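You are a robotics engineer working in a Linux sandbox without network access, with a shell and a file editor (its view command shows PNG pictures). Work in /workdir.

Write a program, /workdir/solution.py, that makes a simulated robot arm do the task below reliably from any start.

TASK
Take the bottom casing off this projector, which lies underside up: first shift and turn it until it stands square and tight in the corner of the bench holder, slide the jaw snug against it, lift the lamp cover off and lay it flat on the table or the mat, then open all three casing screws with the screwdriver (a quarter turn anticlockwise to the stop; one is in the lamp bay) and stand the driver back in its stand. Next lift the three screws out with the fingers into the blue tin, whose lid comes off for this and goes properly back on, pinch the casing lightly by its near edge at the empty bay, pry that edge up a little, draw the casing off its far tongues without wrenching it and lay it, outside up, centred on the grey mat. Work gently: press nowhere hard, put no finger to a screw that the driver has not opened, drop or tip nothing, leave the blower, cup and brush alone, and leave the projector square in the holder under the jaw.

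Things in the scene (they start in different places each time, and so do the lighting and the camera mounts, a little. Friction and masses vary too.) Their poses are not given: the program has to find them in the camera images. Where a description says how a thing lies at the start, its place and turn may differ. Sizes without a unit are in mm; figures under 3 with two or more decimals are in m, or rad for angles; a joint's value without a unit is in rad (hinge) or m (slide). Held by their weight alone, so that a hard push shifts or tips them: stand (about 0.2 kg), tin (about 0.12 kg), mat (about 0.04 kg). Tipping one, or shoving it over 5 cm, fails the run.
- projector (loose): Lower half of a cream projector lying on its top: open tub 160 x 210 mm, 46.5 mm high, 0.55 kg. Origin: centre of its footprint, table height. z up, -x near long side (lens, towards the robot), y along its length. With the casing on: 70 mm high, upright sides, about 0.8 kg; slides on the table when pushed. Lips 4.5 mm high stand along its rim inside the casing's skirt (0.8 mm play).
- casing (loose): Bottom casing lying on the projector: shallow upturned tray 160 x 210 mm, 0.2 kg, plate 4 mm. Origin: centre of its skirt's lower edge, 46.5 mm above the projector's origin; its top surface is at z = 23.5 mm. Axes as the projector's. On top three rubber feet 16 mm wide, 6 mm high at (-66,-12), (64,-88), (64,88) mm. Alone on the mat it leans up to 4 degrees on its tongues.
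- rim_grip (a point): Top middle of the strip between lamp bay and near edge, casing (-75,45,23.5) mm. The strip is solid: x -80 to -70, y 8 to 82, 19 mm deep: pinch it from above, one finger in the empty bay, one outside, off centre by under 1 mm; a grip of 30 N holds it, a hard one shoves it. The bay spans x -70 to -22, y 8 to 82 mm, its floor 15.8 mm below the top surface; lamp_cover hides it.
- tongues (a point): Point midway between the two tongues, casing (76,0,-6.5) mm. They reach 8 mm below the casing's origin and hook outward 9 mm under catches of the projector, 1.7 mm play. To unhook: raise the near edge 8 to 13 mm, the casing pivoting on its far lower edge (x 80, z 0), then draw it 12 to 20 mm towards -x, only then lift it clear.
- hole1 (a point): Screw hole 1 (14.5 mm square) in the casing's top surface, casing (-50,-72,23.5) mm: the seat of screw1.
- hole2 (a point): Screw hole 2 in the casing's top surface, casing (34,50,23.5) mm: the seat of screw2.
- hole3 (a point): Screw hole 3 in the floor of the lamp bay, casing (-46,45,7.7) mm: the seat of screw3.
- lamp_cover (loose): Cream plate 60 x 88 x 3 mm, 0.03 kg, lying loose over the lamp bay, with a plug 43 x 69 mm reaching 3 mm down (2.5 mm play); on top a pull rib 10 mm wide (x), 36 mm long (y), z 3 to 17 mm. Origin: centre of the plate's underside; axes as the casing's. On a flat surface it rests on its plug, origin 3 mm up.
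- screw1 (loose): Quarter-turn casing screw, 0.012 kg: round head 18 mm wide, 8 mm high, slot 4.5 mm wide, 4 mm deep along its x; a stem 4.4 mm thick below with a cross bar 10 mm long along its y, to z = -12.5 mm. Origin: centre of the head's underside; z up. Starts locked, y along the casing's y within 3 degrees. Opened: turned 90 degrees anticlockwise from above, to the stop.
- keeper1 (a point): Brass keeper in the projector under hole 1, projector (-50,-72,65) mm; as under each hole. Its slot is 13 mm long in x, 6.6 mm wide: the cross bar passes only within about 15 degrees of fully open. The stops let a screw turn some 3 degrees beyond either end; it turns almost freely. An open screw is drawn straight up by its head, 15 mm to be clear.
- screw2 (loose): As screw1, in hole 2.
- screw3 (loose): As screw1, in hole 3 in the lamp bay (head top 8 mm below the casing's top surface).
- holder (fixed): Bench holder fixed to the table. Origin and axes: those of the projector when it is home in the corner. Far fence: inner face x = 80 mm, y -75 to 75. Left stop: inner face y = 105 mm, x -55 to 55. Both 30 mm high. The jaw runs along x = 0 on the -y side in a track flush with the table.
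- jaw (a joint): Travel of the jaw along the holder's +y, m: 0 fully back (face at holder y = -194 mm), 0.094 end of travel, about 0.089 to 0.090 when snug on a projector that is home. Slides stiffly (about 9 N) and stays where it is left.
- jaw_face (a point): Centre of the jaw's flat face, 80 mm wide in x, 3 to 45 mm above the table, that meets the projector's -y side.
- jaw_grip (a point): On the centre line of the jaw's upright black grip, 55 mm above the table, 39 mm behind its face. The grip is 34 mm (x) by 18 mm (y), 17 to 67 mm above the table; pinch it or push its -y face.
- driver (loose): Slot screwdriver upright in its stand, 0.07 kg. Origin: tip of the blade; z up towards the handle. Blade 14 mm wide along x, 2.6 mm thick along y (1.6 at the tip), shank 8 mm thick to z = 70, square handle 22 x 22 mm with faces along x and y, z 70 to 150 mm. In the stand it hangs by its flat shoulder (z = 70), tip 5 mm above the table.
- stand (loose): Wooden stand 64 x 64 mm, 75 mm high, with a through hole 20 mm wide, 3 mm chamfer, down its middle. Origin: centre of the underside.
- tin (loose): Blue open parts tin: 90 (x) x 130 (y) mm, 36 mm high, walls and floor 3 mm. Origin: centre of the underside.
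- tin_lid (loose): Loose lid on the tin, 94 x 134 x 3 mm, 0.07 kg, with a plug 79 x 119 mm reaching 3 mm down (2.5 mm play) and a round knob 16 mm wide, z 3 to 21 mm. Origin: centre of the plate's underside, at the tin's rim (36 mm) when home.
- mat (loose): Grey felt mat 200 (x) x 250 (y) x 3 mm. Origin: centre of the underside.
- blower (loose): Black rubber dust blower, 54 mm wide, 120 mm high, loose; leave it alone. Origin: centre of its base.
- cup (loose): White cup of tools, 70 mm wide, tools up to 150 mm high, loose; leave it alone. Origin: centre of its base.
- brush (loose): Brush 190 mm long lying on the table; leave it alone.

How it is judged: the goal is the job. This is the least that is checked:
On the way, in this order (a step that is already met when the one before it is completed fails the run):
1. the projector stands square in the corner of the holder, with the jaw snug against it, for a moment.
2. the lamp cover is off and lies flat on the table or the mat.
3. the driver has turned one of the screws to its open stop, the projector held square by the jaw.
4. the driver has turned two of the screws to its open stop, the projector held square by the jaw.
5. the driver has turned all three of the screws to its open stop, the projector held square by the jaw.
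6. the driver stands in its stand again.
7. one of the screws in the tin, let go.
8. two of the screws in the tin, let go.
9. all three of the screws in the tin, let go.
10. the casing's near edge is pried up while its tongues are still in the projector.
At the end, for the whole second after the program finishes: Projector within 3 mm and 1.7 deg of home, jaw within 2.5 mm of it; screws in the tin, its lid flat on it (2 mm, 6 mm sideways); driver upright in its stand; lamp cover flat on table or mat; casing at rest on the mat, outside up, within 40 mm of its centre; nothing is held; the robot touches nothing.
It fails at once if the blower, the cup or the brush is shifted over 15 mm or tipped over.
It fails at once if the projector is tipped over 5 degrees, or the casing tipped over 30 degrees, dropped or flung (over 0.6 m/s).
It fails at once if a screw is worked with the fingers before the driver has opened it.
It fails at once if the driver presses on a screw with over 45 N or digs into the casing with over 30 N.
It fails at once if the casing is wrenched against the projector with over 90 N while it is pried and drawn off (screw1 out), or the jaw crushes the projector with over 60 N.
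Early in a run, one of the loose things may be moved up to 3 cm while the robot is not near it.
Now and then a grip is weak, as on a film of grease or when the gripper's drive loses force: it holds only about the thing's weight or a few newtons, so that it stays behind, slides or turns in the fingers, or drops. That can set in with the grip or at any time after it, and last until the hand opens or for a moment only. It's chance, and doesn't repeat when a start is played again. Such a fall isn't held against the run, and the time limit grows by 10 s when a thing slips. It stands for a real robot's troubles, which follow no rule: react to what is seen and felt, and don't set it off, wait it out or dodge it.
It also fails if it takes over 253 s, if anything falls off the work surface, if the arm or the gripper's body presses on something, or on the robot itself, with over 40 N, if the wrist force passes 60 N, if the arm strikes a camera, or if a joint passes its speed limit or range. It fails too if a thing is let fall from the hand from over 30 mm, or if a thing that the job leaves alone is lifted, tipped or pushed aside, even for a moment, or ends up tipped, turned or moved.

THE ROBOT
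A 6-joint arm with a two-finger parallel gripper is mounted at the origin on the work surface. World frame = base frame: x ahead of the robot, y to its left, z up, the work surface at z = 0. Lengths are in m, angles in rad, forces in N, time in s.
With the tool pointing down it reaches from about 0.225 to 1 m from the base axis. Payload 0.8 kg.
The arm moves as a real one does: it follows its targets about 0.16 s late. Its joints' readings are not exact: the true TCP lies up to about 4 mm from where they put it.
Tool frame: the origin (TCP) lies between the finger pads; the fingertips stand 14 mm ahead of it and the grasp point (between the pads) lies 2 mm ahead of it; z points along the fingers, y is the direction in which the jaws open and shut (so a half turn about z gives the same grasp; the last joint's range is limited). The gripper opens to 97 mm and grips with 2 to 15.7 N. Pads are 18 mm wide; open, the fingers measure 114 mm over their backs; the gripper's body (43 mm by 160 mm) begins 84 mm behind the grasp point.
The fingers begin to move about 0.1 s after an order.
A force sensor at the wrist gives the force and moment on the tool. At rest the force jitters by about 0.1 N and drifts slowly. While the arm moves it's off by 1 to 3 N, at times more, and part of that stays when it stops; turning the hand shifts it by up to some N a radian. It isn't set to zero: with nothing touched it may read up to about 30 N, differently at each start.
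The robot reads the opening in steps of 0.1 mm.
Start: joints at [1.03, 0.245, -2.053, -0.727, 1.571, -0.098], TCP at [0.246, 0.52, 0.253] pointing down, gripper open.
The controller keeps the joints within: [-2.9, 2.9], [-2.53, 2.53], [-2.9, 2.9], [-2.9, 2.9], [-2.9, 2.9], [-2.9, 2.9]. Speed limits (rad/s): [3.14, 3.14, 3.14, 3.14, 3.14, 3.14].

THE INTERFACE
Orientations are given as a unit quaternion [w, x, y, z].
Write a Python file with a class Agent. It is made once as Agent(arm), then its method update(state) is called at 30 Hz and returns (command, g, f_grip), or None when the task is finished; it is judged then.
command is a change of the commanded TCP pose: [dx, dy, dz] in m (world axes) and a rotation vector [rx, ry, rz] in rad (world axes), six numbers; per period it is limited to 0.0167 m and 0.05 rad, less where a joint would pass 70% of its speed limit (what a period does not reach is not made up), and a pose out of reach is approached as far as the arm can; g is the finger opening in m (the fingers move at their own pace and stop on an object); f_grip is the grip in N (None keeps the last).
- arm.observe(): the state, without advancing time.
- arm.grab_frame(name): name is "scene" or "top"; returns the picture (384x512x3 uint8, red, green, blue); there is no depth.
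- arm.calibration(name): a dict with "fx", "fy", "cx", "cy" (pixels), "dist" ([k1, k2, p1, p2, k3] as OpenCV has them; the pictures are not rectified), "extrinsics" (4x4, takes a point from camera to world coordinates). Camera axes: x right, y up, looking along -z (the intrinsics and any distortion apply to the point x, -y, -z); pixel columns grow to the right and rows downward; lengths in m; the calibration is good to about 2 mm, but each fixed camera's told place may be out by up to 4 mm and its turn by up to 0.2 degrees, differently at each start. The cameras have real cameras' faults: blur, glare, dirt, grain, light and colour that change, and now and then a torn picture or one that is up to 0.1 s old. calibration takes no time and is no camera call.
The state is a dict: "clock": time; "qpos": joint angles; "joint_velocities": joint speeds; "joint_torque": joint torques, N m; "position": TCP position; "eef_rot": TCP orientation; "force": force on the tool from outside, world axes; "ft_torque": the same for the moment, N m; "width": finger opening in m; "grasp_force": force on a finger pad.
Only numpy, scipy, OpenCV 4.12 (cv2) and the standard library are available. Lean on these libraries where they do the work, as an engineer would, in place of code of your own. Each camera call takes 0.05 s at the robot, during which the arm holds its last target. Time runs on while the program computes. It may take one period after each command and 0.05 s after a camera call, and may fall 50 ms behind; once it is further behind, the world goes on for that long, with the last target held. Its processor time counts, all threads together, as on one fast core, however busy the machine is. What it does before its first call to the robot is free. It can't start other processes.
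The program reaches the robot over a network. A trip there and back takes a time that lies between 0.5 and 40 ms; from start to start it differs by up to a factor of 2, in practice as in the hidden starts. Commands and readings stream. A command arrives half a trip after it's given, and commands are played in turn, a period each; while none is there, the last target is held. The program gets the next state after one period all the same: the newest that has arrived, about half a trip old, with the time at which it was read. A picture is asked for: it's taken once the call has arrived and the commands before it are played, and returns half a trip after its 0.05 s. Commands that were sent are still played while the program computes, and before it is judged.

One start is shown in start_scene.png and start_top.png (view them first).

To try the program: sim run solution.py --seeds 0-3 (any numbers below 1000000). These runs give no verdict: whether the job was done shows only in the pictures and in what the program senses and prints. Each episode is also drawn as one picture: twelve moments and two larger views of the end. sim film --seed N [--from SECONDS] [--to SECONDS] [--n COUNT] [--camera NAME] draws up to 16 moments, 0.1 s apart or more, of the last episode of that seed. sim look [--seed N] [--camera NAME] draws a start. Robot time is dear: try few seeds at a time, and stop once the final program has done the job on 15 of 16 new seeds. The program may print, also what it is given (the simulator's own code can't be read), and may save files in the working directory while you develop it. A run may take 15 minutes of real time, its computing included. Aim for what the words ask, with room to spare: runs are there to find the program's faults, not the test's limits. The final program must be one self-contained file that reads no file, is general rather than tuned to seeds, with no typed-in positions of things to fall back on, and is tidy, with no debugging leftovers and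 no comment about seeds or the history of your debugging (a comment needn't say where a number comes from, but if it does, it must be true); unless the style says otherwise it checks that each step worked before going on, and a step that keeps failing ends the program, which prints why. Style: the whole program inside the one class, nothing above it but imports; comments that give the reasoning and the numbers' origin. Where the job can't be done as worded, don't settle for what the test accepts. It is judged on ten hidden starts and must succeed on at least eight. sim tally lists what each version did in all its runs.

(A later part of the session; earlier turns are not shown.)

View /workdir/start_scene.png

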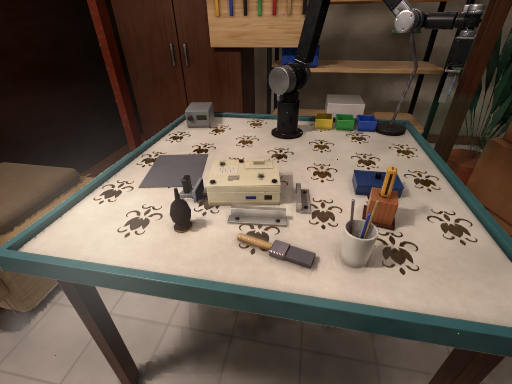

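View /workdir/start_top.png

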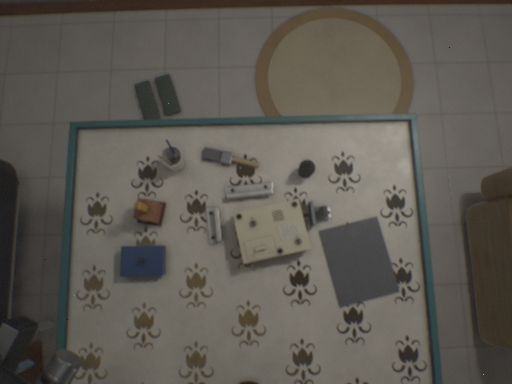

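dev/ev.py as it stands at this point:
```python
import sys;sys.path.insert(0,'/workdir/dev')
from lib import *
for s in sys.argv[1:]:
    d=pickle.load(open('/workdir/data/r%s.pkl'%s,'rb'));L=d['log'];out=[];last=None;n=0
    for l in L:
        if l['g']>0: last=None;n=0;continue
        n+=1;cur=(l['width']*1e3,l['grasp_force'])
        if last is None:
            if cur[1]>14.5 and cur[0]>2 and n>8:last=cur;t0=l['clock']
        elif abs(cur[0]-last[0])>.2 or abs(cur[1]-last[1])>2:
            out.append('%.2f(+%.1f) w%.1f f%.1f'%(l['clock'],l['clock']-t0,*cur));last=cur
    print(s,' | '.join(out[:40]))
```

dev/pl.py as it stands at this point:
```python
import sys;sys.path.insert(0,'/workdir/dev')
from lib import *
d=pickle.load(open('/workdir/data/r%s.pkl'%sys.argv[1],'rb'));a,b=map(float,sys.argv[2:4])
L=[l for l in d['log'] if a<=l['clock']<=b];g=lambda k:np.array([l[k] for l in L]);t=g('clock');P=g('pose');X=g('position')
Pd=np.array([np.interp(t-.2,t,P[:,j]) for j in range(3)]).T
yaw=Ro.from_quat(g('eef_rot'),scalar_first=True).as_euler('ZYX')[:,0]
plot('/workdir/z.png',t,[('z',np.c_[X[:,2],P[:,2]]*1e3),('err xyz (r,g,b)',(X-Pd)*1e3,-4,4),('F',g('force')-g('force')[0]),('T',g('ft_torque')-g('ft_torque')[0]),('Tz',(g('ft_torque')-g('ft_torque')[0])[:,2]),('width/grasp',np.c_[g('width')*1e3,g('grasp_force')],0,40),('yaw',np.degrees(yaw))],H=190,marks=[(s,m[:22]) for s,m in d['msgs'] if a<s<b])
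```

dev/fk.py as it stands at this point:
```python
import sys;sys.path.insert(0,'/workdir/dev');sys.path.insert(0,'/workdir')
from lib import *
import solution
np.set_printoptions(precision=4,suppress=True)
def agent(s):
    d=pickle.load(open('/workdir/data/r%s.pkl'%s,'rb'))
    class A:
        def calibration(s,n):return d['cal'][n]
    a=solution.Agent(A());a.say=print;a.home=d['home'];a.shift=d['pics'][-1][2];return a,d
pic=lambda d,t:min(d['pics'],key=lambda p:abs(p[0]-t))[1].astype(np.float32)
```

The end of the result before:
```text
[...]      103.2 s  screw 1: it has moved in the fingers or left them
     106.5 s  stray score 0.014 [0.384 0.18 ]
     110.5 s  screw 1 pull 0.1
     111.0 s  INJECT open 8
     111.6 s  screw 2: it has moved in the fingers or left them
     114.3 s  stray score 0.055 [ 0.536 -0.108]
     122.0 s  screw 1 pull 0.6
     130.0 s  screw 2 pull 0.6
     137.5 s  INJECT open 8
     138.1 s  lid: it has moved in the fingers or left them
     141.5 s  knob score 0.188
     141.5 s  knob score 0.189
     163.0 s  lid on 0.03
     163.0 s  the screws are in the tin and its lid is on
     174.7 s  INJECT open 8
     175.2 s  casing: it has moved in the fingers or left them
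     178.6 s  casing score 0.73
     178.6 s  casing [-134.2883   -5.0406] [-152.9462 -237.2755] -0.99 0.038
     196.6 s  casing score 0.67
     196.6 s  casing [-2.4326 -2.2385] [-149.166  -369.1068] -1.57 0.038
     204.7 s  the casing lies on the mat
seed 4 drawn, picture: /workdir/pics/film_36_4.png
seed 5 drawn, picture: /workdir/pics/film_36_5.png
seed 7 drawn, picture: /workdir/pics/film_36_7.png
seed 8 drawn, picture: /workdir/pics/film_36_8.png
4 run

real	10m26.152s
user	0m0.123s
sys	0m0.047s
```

```bash
cd /workdir; python3 dev/ev.py 4 5 7 8 | cut -c1-1500; python3 dev/pl.py 5 100 152; cp z.png z2.png; python3 dev/pl.py 5 209 232; cp z.png z3.png;  python3 dev/pl.py 4 100 111; cp z.png z4.png; python3 dev/pl.py 4 145 154; python3 - <<'E'
import sys;sys.path.insert(0,'dev')
from fk import *
a=cv2.imread('z2.png');b=cv2.imread('z3.png');cv2.imwrite('z2.png',np.vstack([a[:190*4],b[:190*4],b[950:1140]]))
a=cv2.imread('z4.png');b=cv2.imread('z.png');cv2.imwrite('z.png',np.vstack([a[:190*4],b[:190*4]]))
T=[]
for s,t in((7,72),(7,79.7),(7,88.4),(7,108.8),(5,104.4),(4,99.9)):
    a,d=agent(s);l=min(d['log'],key=lambda l:abs(l['clock']-t));u,v=a.project(l['position']-[0,0,.014],'scene')
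    im=cv2.resize(cv2.getRectSubPix((pic(d,t)*200).clip(0,255).astype(np.uint8),(50,90),(u,v+10)),None,fx=6,fy=6,interpolation=cv2.INTER_CUBIC)
    for dz in(0,.025,.034):
        p=(a.project(l['position']-[0,0,.014+dz],'scene')-[u,v+10]+[25,45])*6;cv2.circle(im,tuple(map(int,p)),3,(0,255,0),-1)
    T.append(im)
cv2.imwrite('z1.png',np.hstack(T)[:,:,::-1])
E
```

View /workdir/z2.png

View /workdir/z.png

View /workdir/z1.png

```text
4 43.56(+1.5) w10.3 f0.0 | 43.59(+1.6) w11.6 f0.0 | 43.62(+1.6) w12.2 f0.0 | 43.66(+1.6) w12.5 f0.0 | 43.69(+1.7) w12.7 f0.0 | 43.83(+1.8) w12.2 f0.0 | 43.86(+1.8) w9.6 f0.0 | 43.89(+1.9) w5.8 f0.0 | 43.92(+1.9) w2.9 f0.0 | 62.15(+0.3) w21.9 f12.2 | 62.18(+0.3) w21.9 f10.1 | 62.72(+0.9) w22.6 f0.0 | 62.75(+0.9) w23.7 f0.0 | 62.78(+0.9) w24.3 f0.0 | 62.82(+1.0) w24.6 f0.0 | 62.85(+1.0) w24.2 f0.0 | 62.88(+1.0) w21.9 f15.3 | 116.94(+2.9) w16.8 f0.0 | 116.97(+2.9) w18.0 f0.0 | 117.01(+2.9) w18.6 f0.0 | 117.04(+3.0) w18.9 f0.0 | 117.08(+3.0) w19.2 f0.0 | 117.21(+3.1) w18.6 f0.0 | 117.24(+3.2) w16.0 f0.0 | 117.28(+3.2) w12.2 f0.0 | 117.31(+3.2) w7.8 f0.0 | 117.34(+3.3) w4.0 f0.0 | 127.06(+0.2) w17.1 f6.6 | 127.09(+0.2) w17.6 f2.0 | 127.12(+0.3) w17.9 f0.7 | 127.22(+0.4) w16.9 f15.8
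5 54.70(+3.2) w22.1 f2.0 | 70.29(+1.7) w21.9 f4.4 | 70.33(+1.7) w21.9 f15.7 | 157.72(+1.6) w16.0 f0.5 | 157.75(+1.6) w17.1 f0.0 | 157.78(+1.6) w17.8 f0.0 | 157.82(+1.7) w18.1 f0.0 | 157.92(+1.8) w18.4 f0.0 | 157.98(+1.8) w17.8 f0.0 | 158.02(+1.9) w15.1 f0.0 | 158.05(+1.9) w11.3 f0.0 | 158.08(+1.9) w6.9 f0.0 | 158.12(+2.0) w3.5 f0.0 | 211.74(+1.9) w10.3 f0.0 | 211.78(+1.9) w11.6 f0.0 | 211.81(+1.9) w12.2 f0.0 | 211.84(+2.0) w12.5 f0.6 | 211.88(+2.0) w12.7 f0.5 | 211.91(+2.0) w12.2 f0.3 | 211.94(+2.1) w9.7 f10.2 | 211.97(+2.1) w9.2 f15.7
7 43.47(+2.1) w10.3 f0.0 | 43.50(+2.2) w11.6 f0.0 | 43.53(+2.2) w12.2 f0.0 | 43.57(+2.2) w12.5 f0.0 | 43.60(+2.3) w12.7 f0.0 | 43.73(+2.4) w12.2 f0.0 | 43.77(+2.4) w9.6 f0.0 | 43.80(+2.5) w5.8 f0.0 | 43.83(+2.5) w2.9 f0.0 | 61.38(+0.7) w21.9 f7.9 | 61.45(+0.8) w21.9 f5.5 | 61.48(+0.8) w21.9 f15.7 | 66.91(+0.2) w21.9 f6.6 | 66.94(+0.2) w22.1 f2.3
8 102.78(+3.6) w16.8 f0.0 | 102.82(+3.6) w18.0 f0.0 | 102.85(+3.6) w18.6 f0.0 | 102.88(+3.7) w18.9 f0.0 | 102.92(+3.7) w19.2 f0.0 | 103.05(+3.8) w18.6 f0.0 | 103.08(+3.9) w16.0 f0.0 | 103.12(+3.9) w12.2 f0.0 | 103.15(+3.9) w7.8 f0.0 | 103.18(+4.0) w4.0 f0.0 | 111.15(+1.7) w16.8 f0.0 | 111.18(+1.7) w18.0 f0.0 | 111.22(+1.7) w18.6 f0.0 | 111.25(+1.8) w18.9 f0.0 | 111.28(+1.8) w19.2 f0.0 | 111.42(+1.9) w18.6 f0.0 | 111.45(+2.0) w16.0 f0.0 | 111.48(+2.0) w12.2 f0.0 | 111.52(+2.0) w7.8 f0.0 | 111.55(+2.1) w4.0 f0.0 | 137.66(+1.3) w16.0 f0.6 | 137.69(+1.3) w17.1 f0.0 | 137.72(+1.3) w17.8 f0.0 | 137.76(+1.4) w18.1 f0.0 | 137.86(+1.5) w18.4 f0.0 | 137.93(+1.5) w17.8 f0.0 | 137.96(+1.6) w15.1 f0.0 | 137.99(+1.6) w11.3 f0.0 | 138.03(+1.6) w6.9 f0.0 | 138.06(+1.7) w3.5 f0.0 | 174.85(+7.8) w10.3 f0.0 | 174.88(+7.8) w11.6 f0.0 | 174.92(+7.8) w12.2 f0.0 | 174.95(+7.9) w12.5 f0.0 | 174.98(+7.9) w12.7 f0.0 | 175.12(+8.0) w12.2 f0.0 | 175.15(+8.1) w9.6 f0.0 | 175.18(+8.1) w5.8 f0.0 | 175.22(+8.1) w2.9 f0.0 | 187.38(+0.7) w9.8 f15.4
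```

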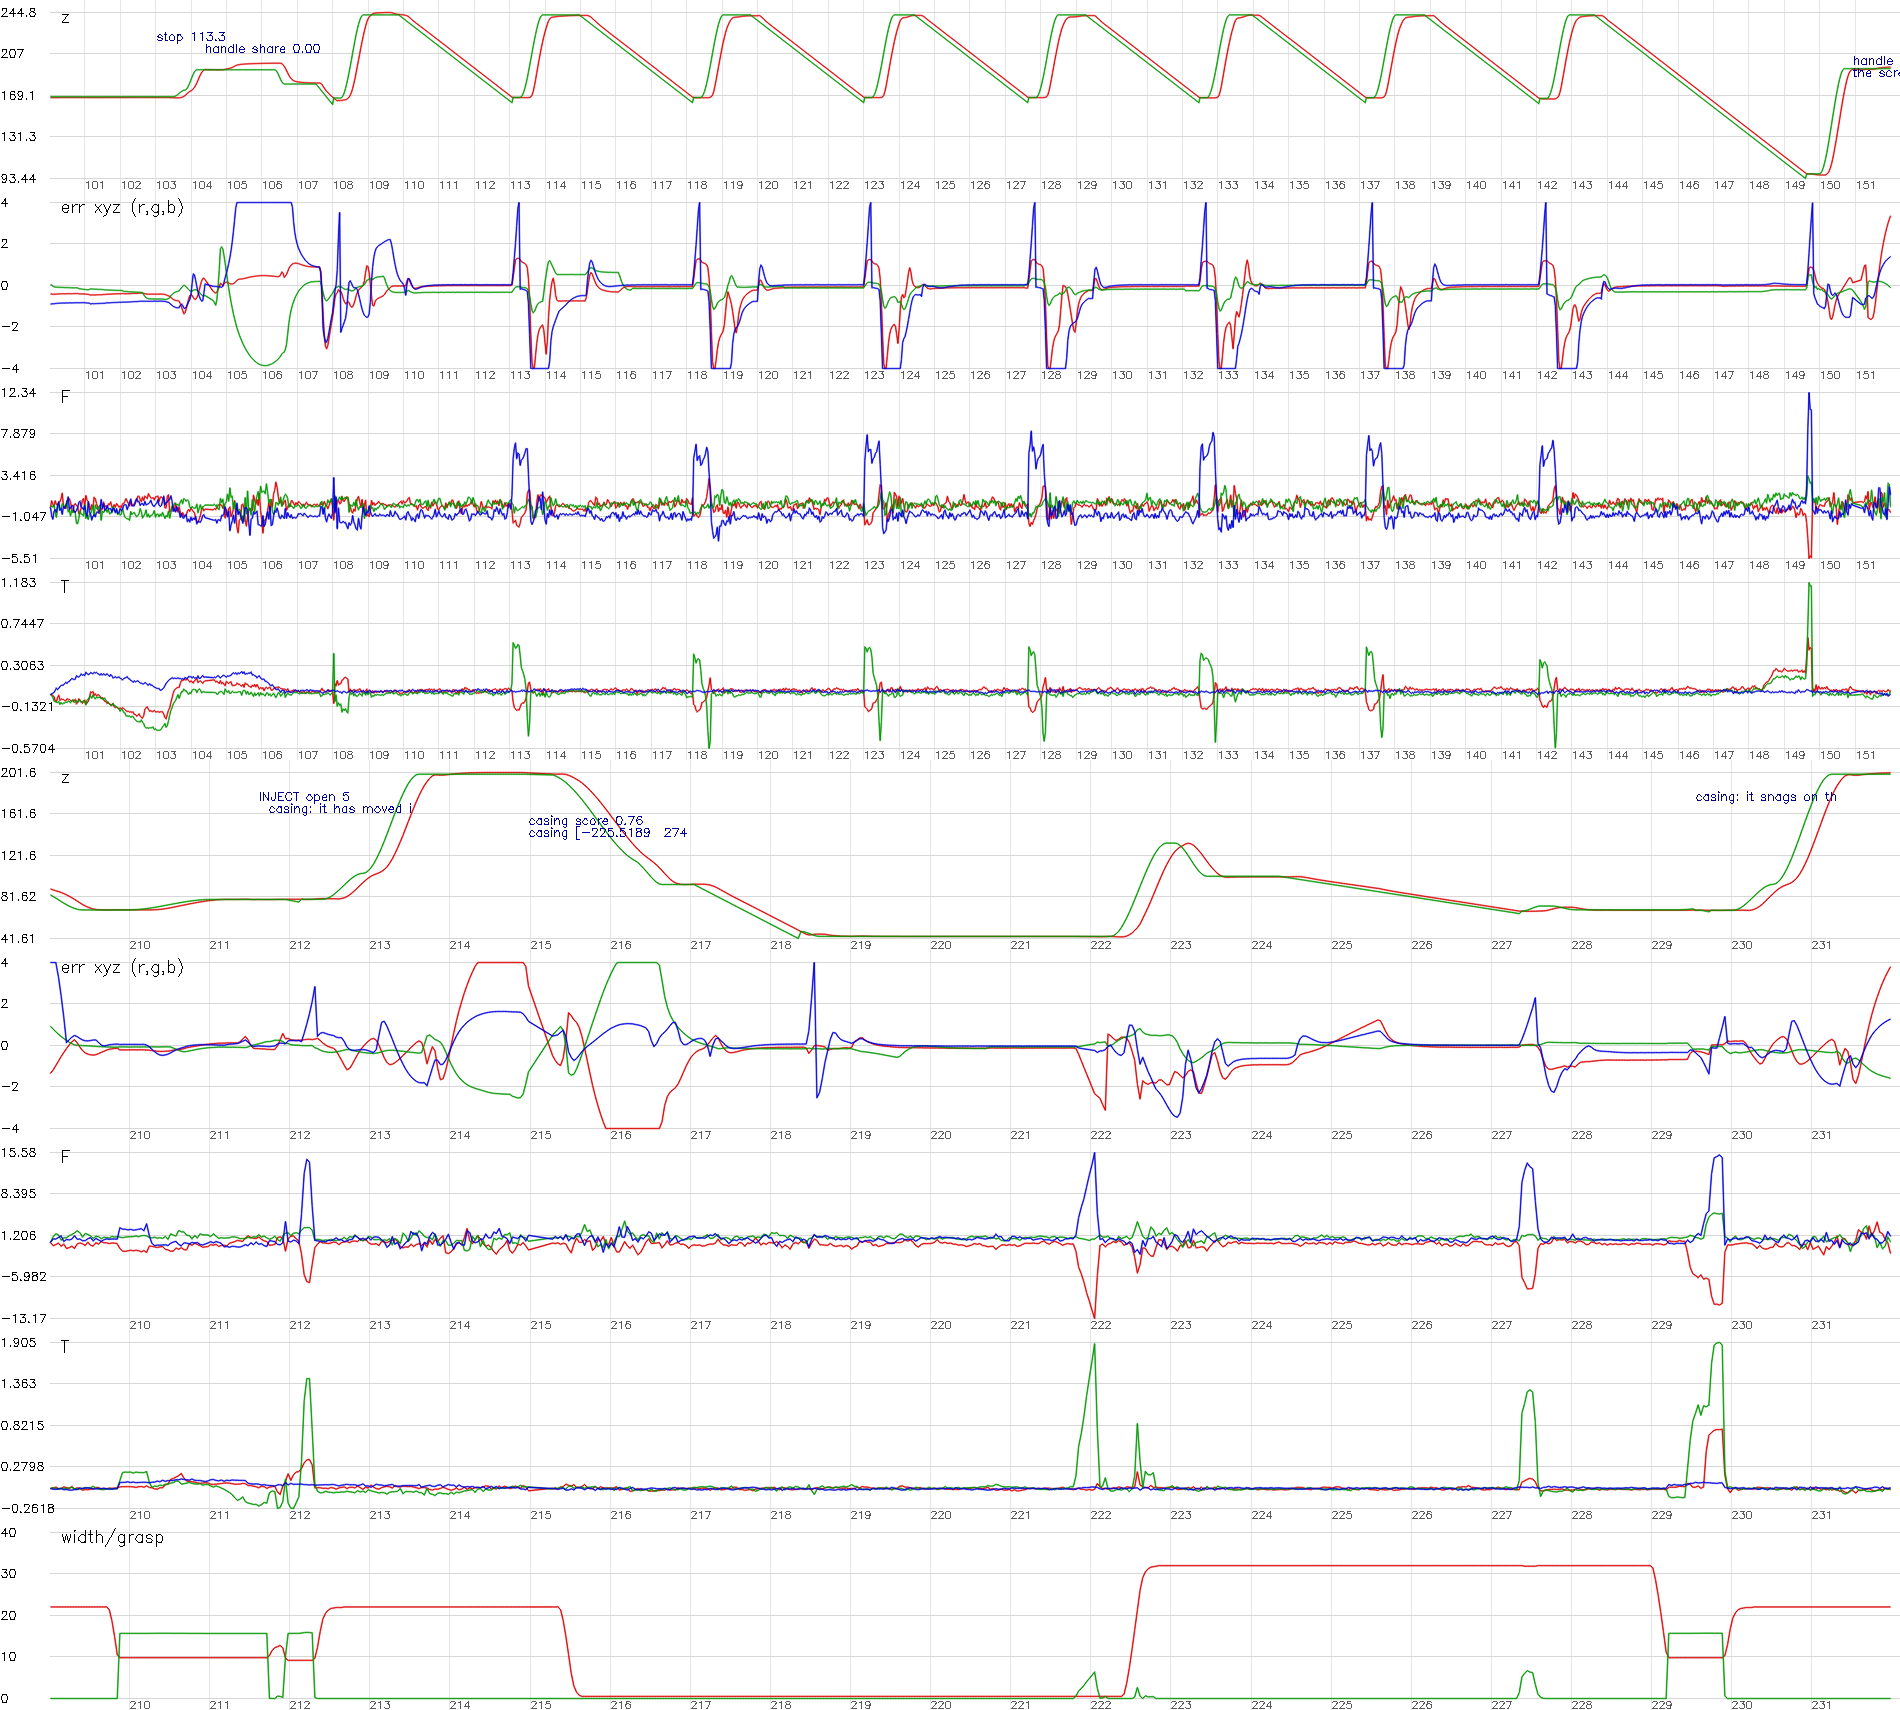

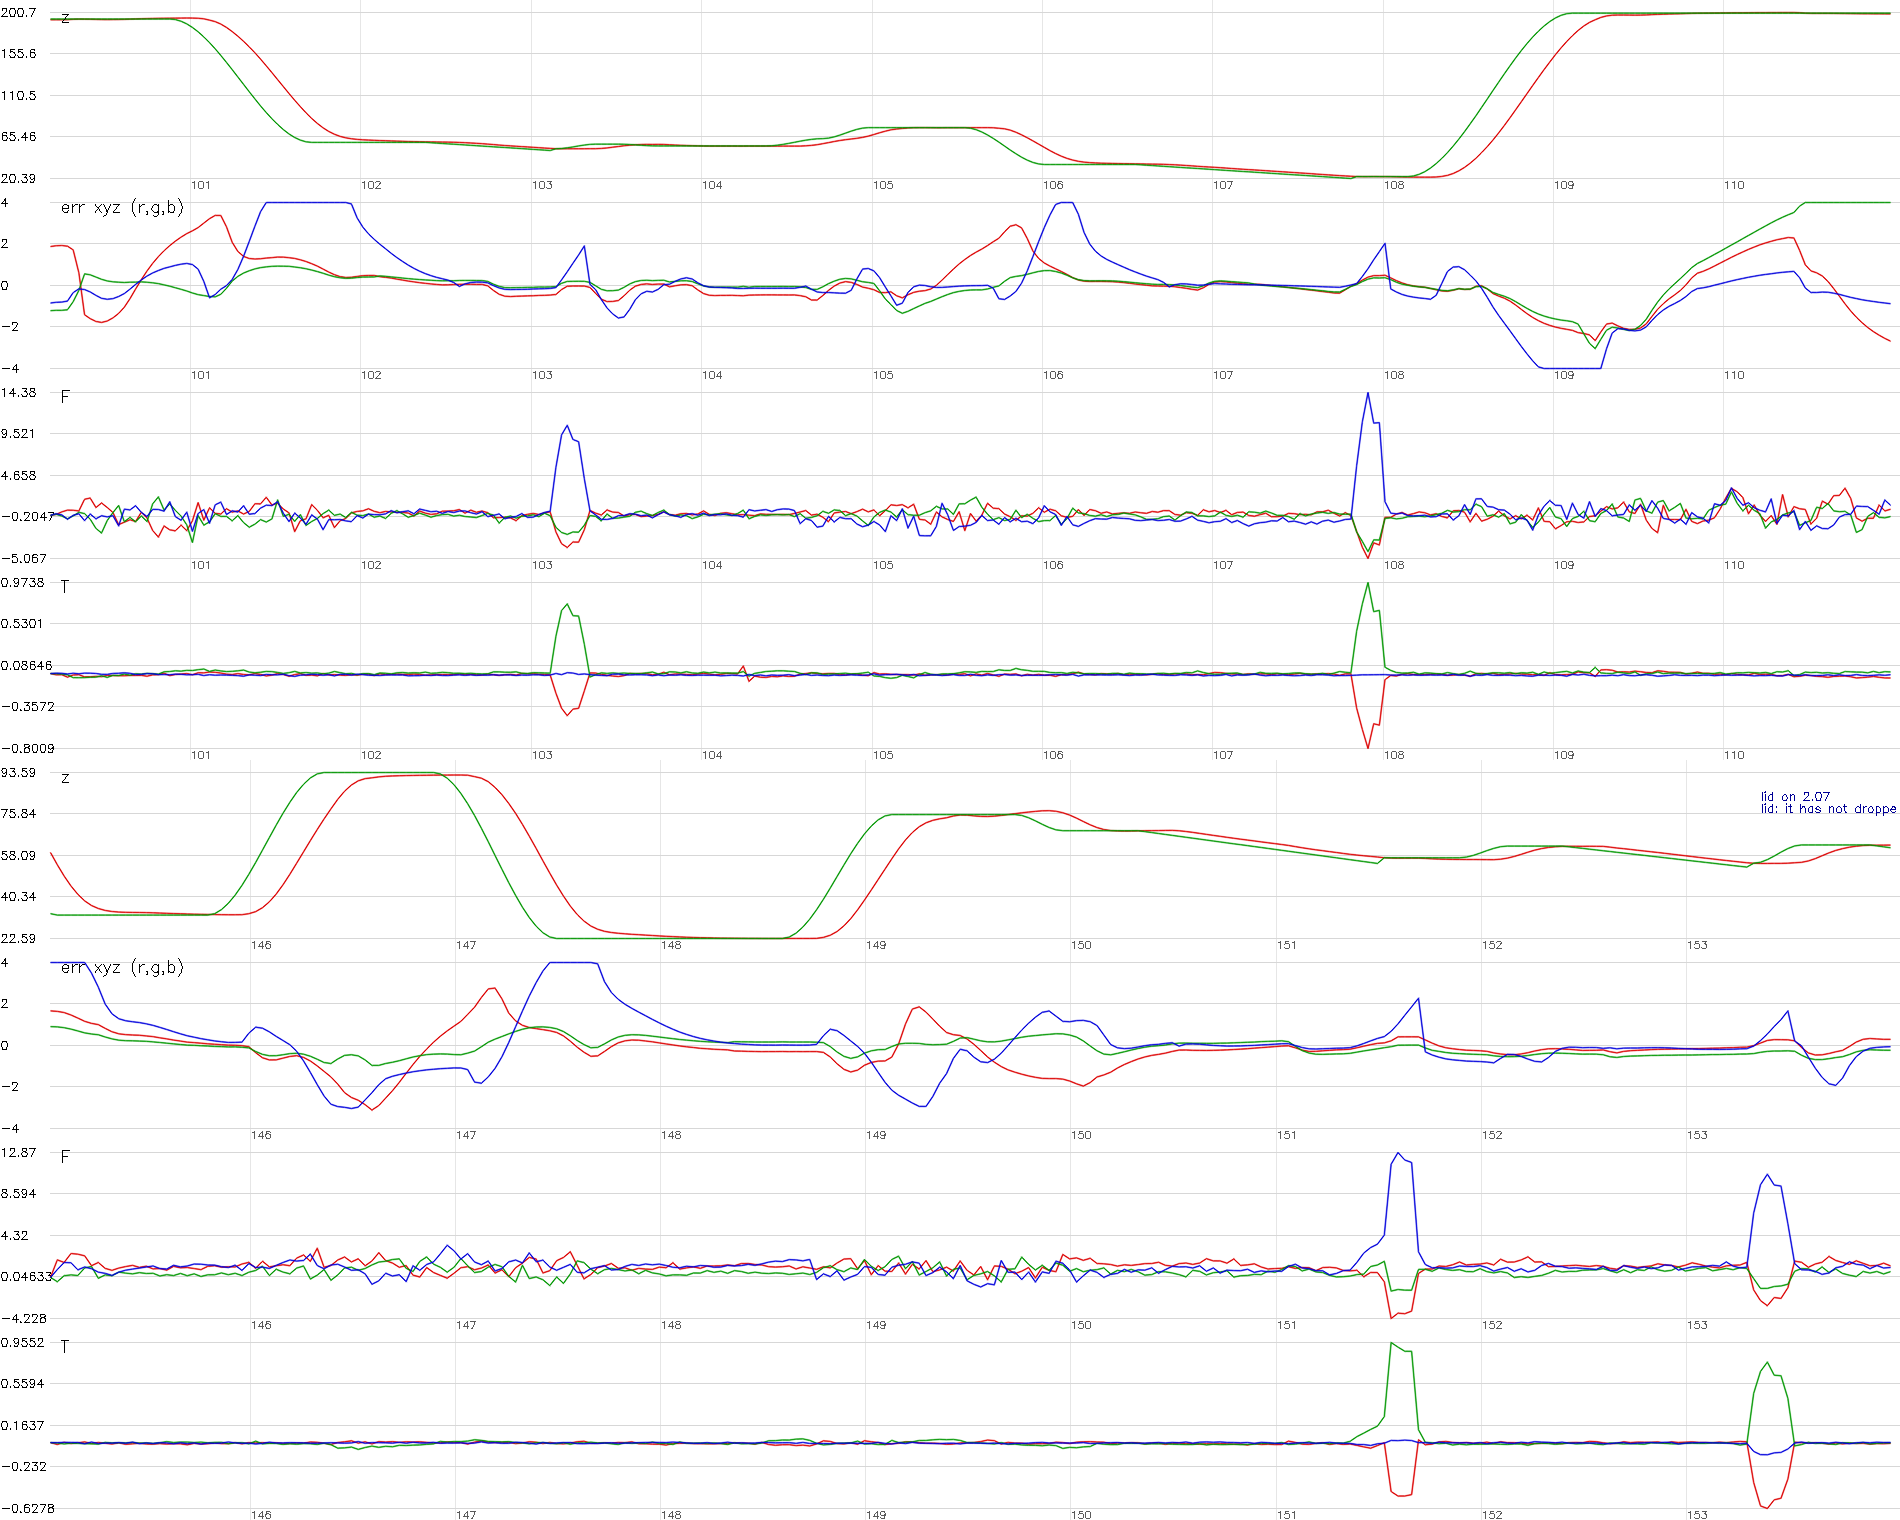

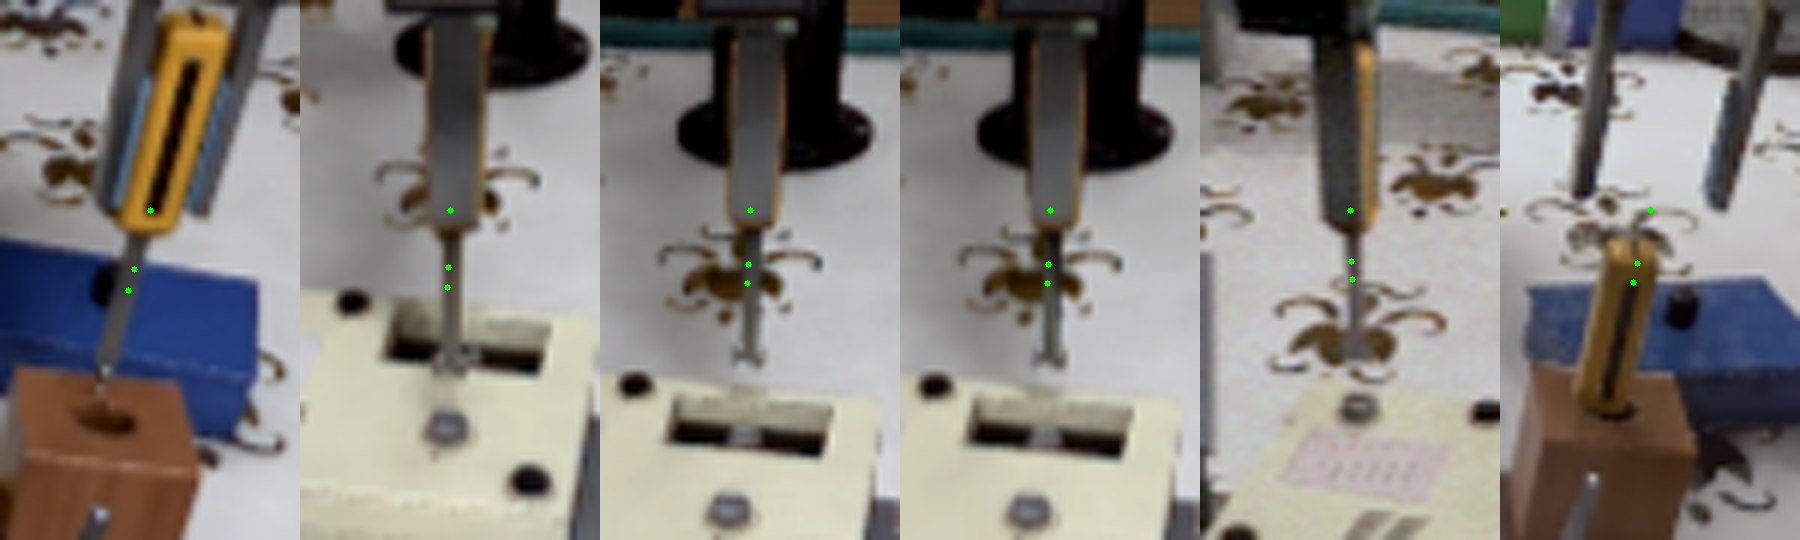

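```bash
cd /workdir; python3 - <<'E'
import sys;sys.path.insert(0,'dev')
from fk import *
T=[]
for s in(0,2,11,13,4,5,8):
    a,d=agent(s);M=d['msgs']
    t0=[t for t,m in M if 'cover lies' in m][0];t1=[t for t,m in M if m.startswith('lid [')][0]
    im=[p for p in d['pics'] if p[0]>t0][0][1].astype(np.float32);a.tin=None;sh=a.find_shut_tin(im);a.tin=sh
    fin=a.find_shut_tin(pic(d,999))
    im=pic(d,t1);op=a.find_blue(im,'tin',[(90,130,0,36)],sh);op2=a.find_blue(im,'tin',[(82,122,36,36),(90,130,0,36)],sh)
    f=lambda q:np.r_[a.local(sh,q[:2])*1e3,np.degrees(q[2]-sh[2])].round(1)
    print(s,'open',f(op),f(op2),'final lid',f(fin),[m for t,m in M if m.startswith('lid [') or m.startswith('lid on')])
E
```

```text
0 open [-2.2  4.2 -0.1] [-2.1  3.6 -0.1] final lid [ 0.4 -1.7  0.2] ['lid [ 0.4421 -1.775 ] -0.3 shut 0.0390', 'lid on 0.02']
2 open [-0.5  4.3 -0.3] [-0.7  3.3 -0.1] final lid [ 1.1 -1.6 -0.3] ['lid [-0.1478  0.2124] 0.5 shut 0.0389', 'lid on 0.01']
11 open [-0.3  3.7 -0.3] [-0.9  2.1  0. ] final lid [-1.8  2.4  0.4] ['lid [-0.1224  1.5772] -0.0 shut 0.0387', 'lid on 1.81', 'lid on -0.07']
13 open [0.3 3.2 0.4] [0.4 2.9 0.2] final lid [ 1.8 -6.6 -0.1] ['lid [-0.0927  0.0375] 1.6 shut 0.0389', 'lid on 1.94', 'lid on 0.01']
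4 open [ 0.1  2.7 -0.3] [-0.3  0.6 -0.1] final lid [ 1.   0.3 -0.1] ['lid [ 1.6434 -1.8957] -0.1 shut 0.0391', 'lid on 2.07', 'lid on -0.01']
5 open [-0.5  2.7  0.1] [-0.5  1.7  0.1] final lid [ 1.4 -3.1 -0. ] ['lid [-2.9856 -1.3532] 0.6 shut 0.0391', 'lid on 0.03']
8 open [-1.3  3.6 -0.5] [-1.5  3.  -0.3] final lid [ 0.6  1.5 -0.7] ['lid [ 0.1631 -0.1032] 0.2 shut 0.0390', 'lid on 0.03']
```

```bash
cd /workdir; python3 - <<'E'
import sys;sys.path.insert(0,'dev')
from fk import *
F={'hue':lambda a,im:a.hue(im),'lin':lambda a,im:im[...,2]-im[...,0],'linclip':lambda a,im:(im[...,2]-im[...,0]).clip(0),'lin+':lambda a,im:(im[...,2]-im[...,0]).clip(0)/(im[...,2]+.1),
 'R':lambda a,im:np.dstack([(im[...,2]-im[...,0]).clip(0),.2*im[...,0]])}
for name,fe in F.items():
  print(name)
  for s in(0,2,11,13,4,5,8):
    a,d=agent(s);M=d['msgs']
    t0=[t for t,m in M if 'cover lies' in m][0];t1=[t for t,m in M if m.startswith('lid [')][0]
    im0=[p for p in d['pics'] if p[0]>t0][0][1].astype(np.float32);a.tin=None;sh=a.find_shut_tin(im0)
    l=[l for l in d['log'] if l['clock']<t1 and l['g']==0][-1];spot=np.r_[l['position'][:2],l['pose'][3]]
    f=lambda q,r:np.r_[a.local(r,q[:2])*1e3,np.degrees(q[2]-r[2])].round(1)
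    B=[(94,134,36,39),(90,130,0,36)]
    s1=a.fit_boxes(fe(a,im0),B,sh)[0];im=pic(d,t1)
    lid=a.fit_boxes(fe(a,im),[(94,134,3,6)],spot)[0];op=a.fit_boxes(fe(a,im),[(84,124,3,3),(84,124,36,36),(90,130,0,36)],sh)[0]
    print(s,'shut-vs-used',f(s1,sh),'lid-spot',f(lid,spot),'open-shut',f(op,s1),'final-shut',f(a.fit_boxes(fe(a,pic(d,999)),B,sh)[0],s1))
E
```

```text
hue
0 shut-vs-used [-0.  0.  0.] lid-spot [ 0.5 -1.6 -0.3] open-shut [-2.4  2.8 -0.1] final-shut [ 0.4 -1.7  0.2]
2 shut-vs-used [-0. -0.  0.] lid-spot [0.1 0.1 0.5] open-shut [-0.7  2.5  0.2] final-shut [ 1.1 -1.8 -0.3]
11 shut-vs-used [-0. -0.  0.] lid-spot [-0.3  1.  -0. ] open-shut [-0.1  3.3  0.2] final-shut [-1.8  2.4  0.4]
13 shut-vs-used [-0.   0.1  0. ] lid-spot [ 0.3 -0.   1.6] open-shut [0.5 2.9 0.4] final-shut [ 1.8 -6.6 -0.1]
4 shut-vs-used [-0.  0. -0.] lid-spot [ 1.6 -1.9 -0.1] open-shut [0.3 1.9 0.2] final-shut [ 1.   0.3 -0.1]
5 shut-vs-used [ 0. -0. -0.] lid-spot [-3.  -1.3  0.6] open-shut [-0.5  2.4  0.1] final-shut [ 1.4 -3.  -0. ]
8 shut-vs-used [-0.  0.  0.] lid-spot [0.2 0.  0.2] open-shut [-1.8  2.8 -0.1] final-shut [ 0.6  1.5 -0.7]
lin
0 shut-vs-used [-0.9  0.9 -0.1] lid-spot [-0.2 -0.8 -0.3] open-shut [-2.3  4.1  0. ] final-shut [ 0.3 -1.6  0.2]
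2 shut-vs-used [0.  1.7 0.2] lid-spot [-0.2  1.2  0.6] open-shut [-1.4  3.6 -0. ] final-shut [ 1.3 -1.8 -0.2]
11 shut-vs-used [-0.   0.3 -0. ] lid-spot [-0.3  1.6 -0.1] open-shut [-0.4  3.1  0.1] final-shut [-2.   2.3  0.4]
13 shut-vs-used [0.5 1.2 0.3] lid-spot [0.3 0.8 1. ] open-shut [-0.4  3.2  0.1] final-shut [ 1.6 -6.1 -0.2]
4 shut-vs-used [-0.7  1.1 -0.1] lid-spot [ 1.5 -1.2 -0.4] open-shut [0.7 2.9 0.6] final-shut [ 0.9  0.5 -0.2]
5 shut-vs-used [-0.6  1.5  0.1] lid-spot [-3.2 -0.2  0.5] open-shut [-0.9  2.6  0.2] final-shut [ 1.4 -3.  -0.3]
8 shut-vs-used [-0.7  0.2  0.2] lid-spot [-0.4  0.8  0.1] open-shut [-1.8  3.4 -0.6] final-shut [ 0.7  1.2 -1.1]
linclip
0 shut-vs-used [-0.9  0.5 -0. ] lid-spot [-0.2 -0.8 -0.3] open-shut [-2.3  4.4  0.2] final-shut [ 0.4 -1.5  0.2]
2 shut-vs-used [0.1 1.6 0.2] lid-spot [-0.2  1.2  0.6] open-shut [-1.4  3.7 -0.1] final-shut [ 1.3 -1.8 -0.2]
11 shut-vs-used [-0.1  0.1 -0. ] lid-spot [-0.4  1.6 -0. ] open-shut [-0.3  3.3  0. ] final-shut [-2.   2.3  0.4]
13 shut-vs-used [0.5 1.2 0.3] lid-spot [0.3 0.8 1. ] open-shut [-0.4  3.3  0.1] final-shut [ 1.6 -6.1 -0.2]
4 shut-vs-used [-0.7  1.1 -0.1] lid-spot [ 1.4 -1.2 -0.4] open-shut [0.7 2.9 0.6] final-shut [ 0.9  0.5 -0.2]
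5 shut-vs-used [-0.6  1.4  0.1] lid-spot [-3.2 -0.2  0.5] open-shut [-0.9  2.7  0.2] final-shut [ 1.5 -3.  -0.3]
8 shut-vs-used [-0.7  0.1  0.2] lid-spot [-0.4  0.8  0.1] open-shut [-1.9  3.4 -0.6] final-shut [ 0.7  1.2 -1.1]
lin+
0 shut-vs-used [-0.2  0.3  0. ] lid-spot [ 0.2 -1.3 -0.2] open-shut [-2.6  3.1 -0. ] final-shut [ 0.4 -1.6  0.2]
2 shut-vs-used [-0.1  0.4  0. ] lid-spot [-0.2  0.5  0.8] open-shut [-0.8  2.5  0.1] final-shut [ 1.1 -1.8 -0.2]
11 shut-vs-used [-0.   0.2  0. ] lid-spot [-0.4  1.2  0.1] open-shut [-0.2  3.1  0.1] final-shut [-1.8  2.4  0.4]
13 shut-vs-used [-0.1  0.3  0. ] lid-spot [-0.   0.3  1.6] open-shut [0.5 2.9 0.3] final-shut [ 1.8 -6.2 -0.2]
4 shut-vs-used [0.1 0.  0. ] lid-spot [ 1.6 -1.8 -0.2] open-shut [0.4 2.9 0.3] final-shut [ 0.9  0.4 -0. ]
5 shut-vs-used [-0.2  0.4  0.1] lid-spot [-3.3 -0.9  0.7] open-shut [-0.6  2.5  0. ] final-shut [ 1.4 -3.1 -0.1]
8 shut-vs-used [-0.4  0.3  0.1] lid-spot [-0.1  0.2  0.3] open-shut [-1.8  2.9 -0.3] final-shut [ 0.6  1.8 -0.7]
R
0 shut-vs-used [-0.7  0.1  0. ] lid-spot [-0.1 -1.  -0.3] open-shut [-1.9  3.5  0.2] final-shut [ 0.4 -1.5  0.2]
2 shut-vs-used [-0.1  0.8  0. ] lid-spot [-0.2  0.7  0.8] open-shut [-1.   3.4 -0.1] final-shut [ 1.2 -1.8 -0.2]
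11 shut-vs-used [ 0.   0.3 -0. ] lid-spot [-0.5  1.3  0.2] open-shut [0.1 3.6 0. ] final-shut [-2.   2.3  0.4]
13 shut-vs-used [0.2 0.2 0. ] lid-spot [0.2 0.4 1.3] open-shut [0.1 2.9 0.2] final-shut [ 1.7 -6.3 -0.3]
4 shut-vs-used [-0.3  0.8 -0. ] lid-spot [ 1.4 -1.6 -0.2] open-shut [0.7 2.6 0.4] final-shut [ 0.9  0.4 -0.1]
5 shut-vs-used [-0.4  0.8  0.1] lid-spot [-3.3 -0.7  0.6] open-shut [-0.5  2.   0. ] final-shut [ 1.5 -3.1 -0.2]
8 shut-vs-used [-0.6  0.3  0.2] lid-spot [-0.2  0.4  0.2] open-shut [-1.6  3.4 -0.7] final-shut [ 0.7  1.5 -1. ]
```

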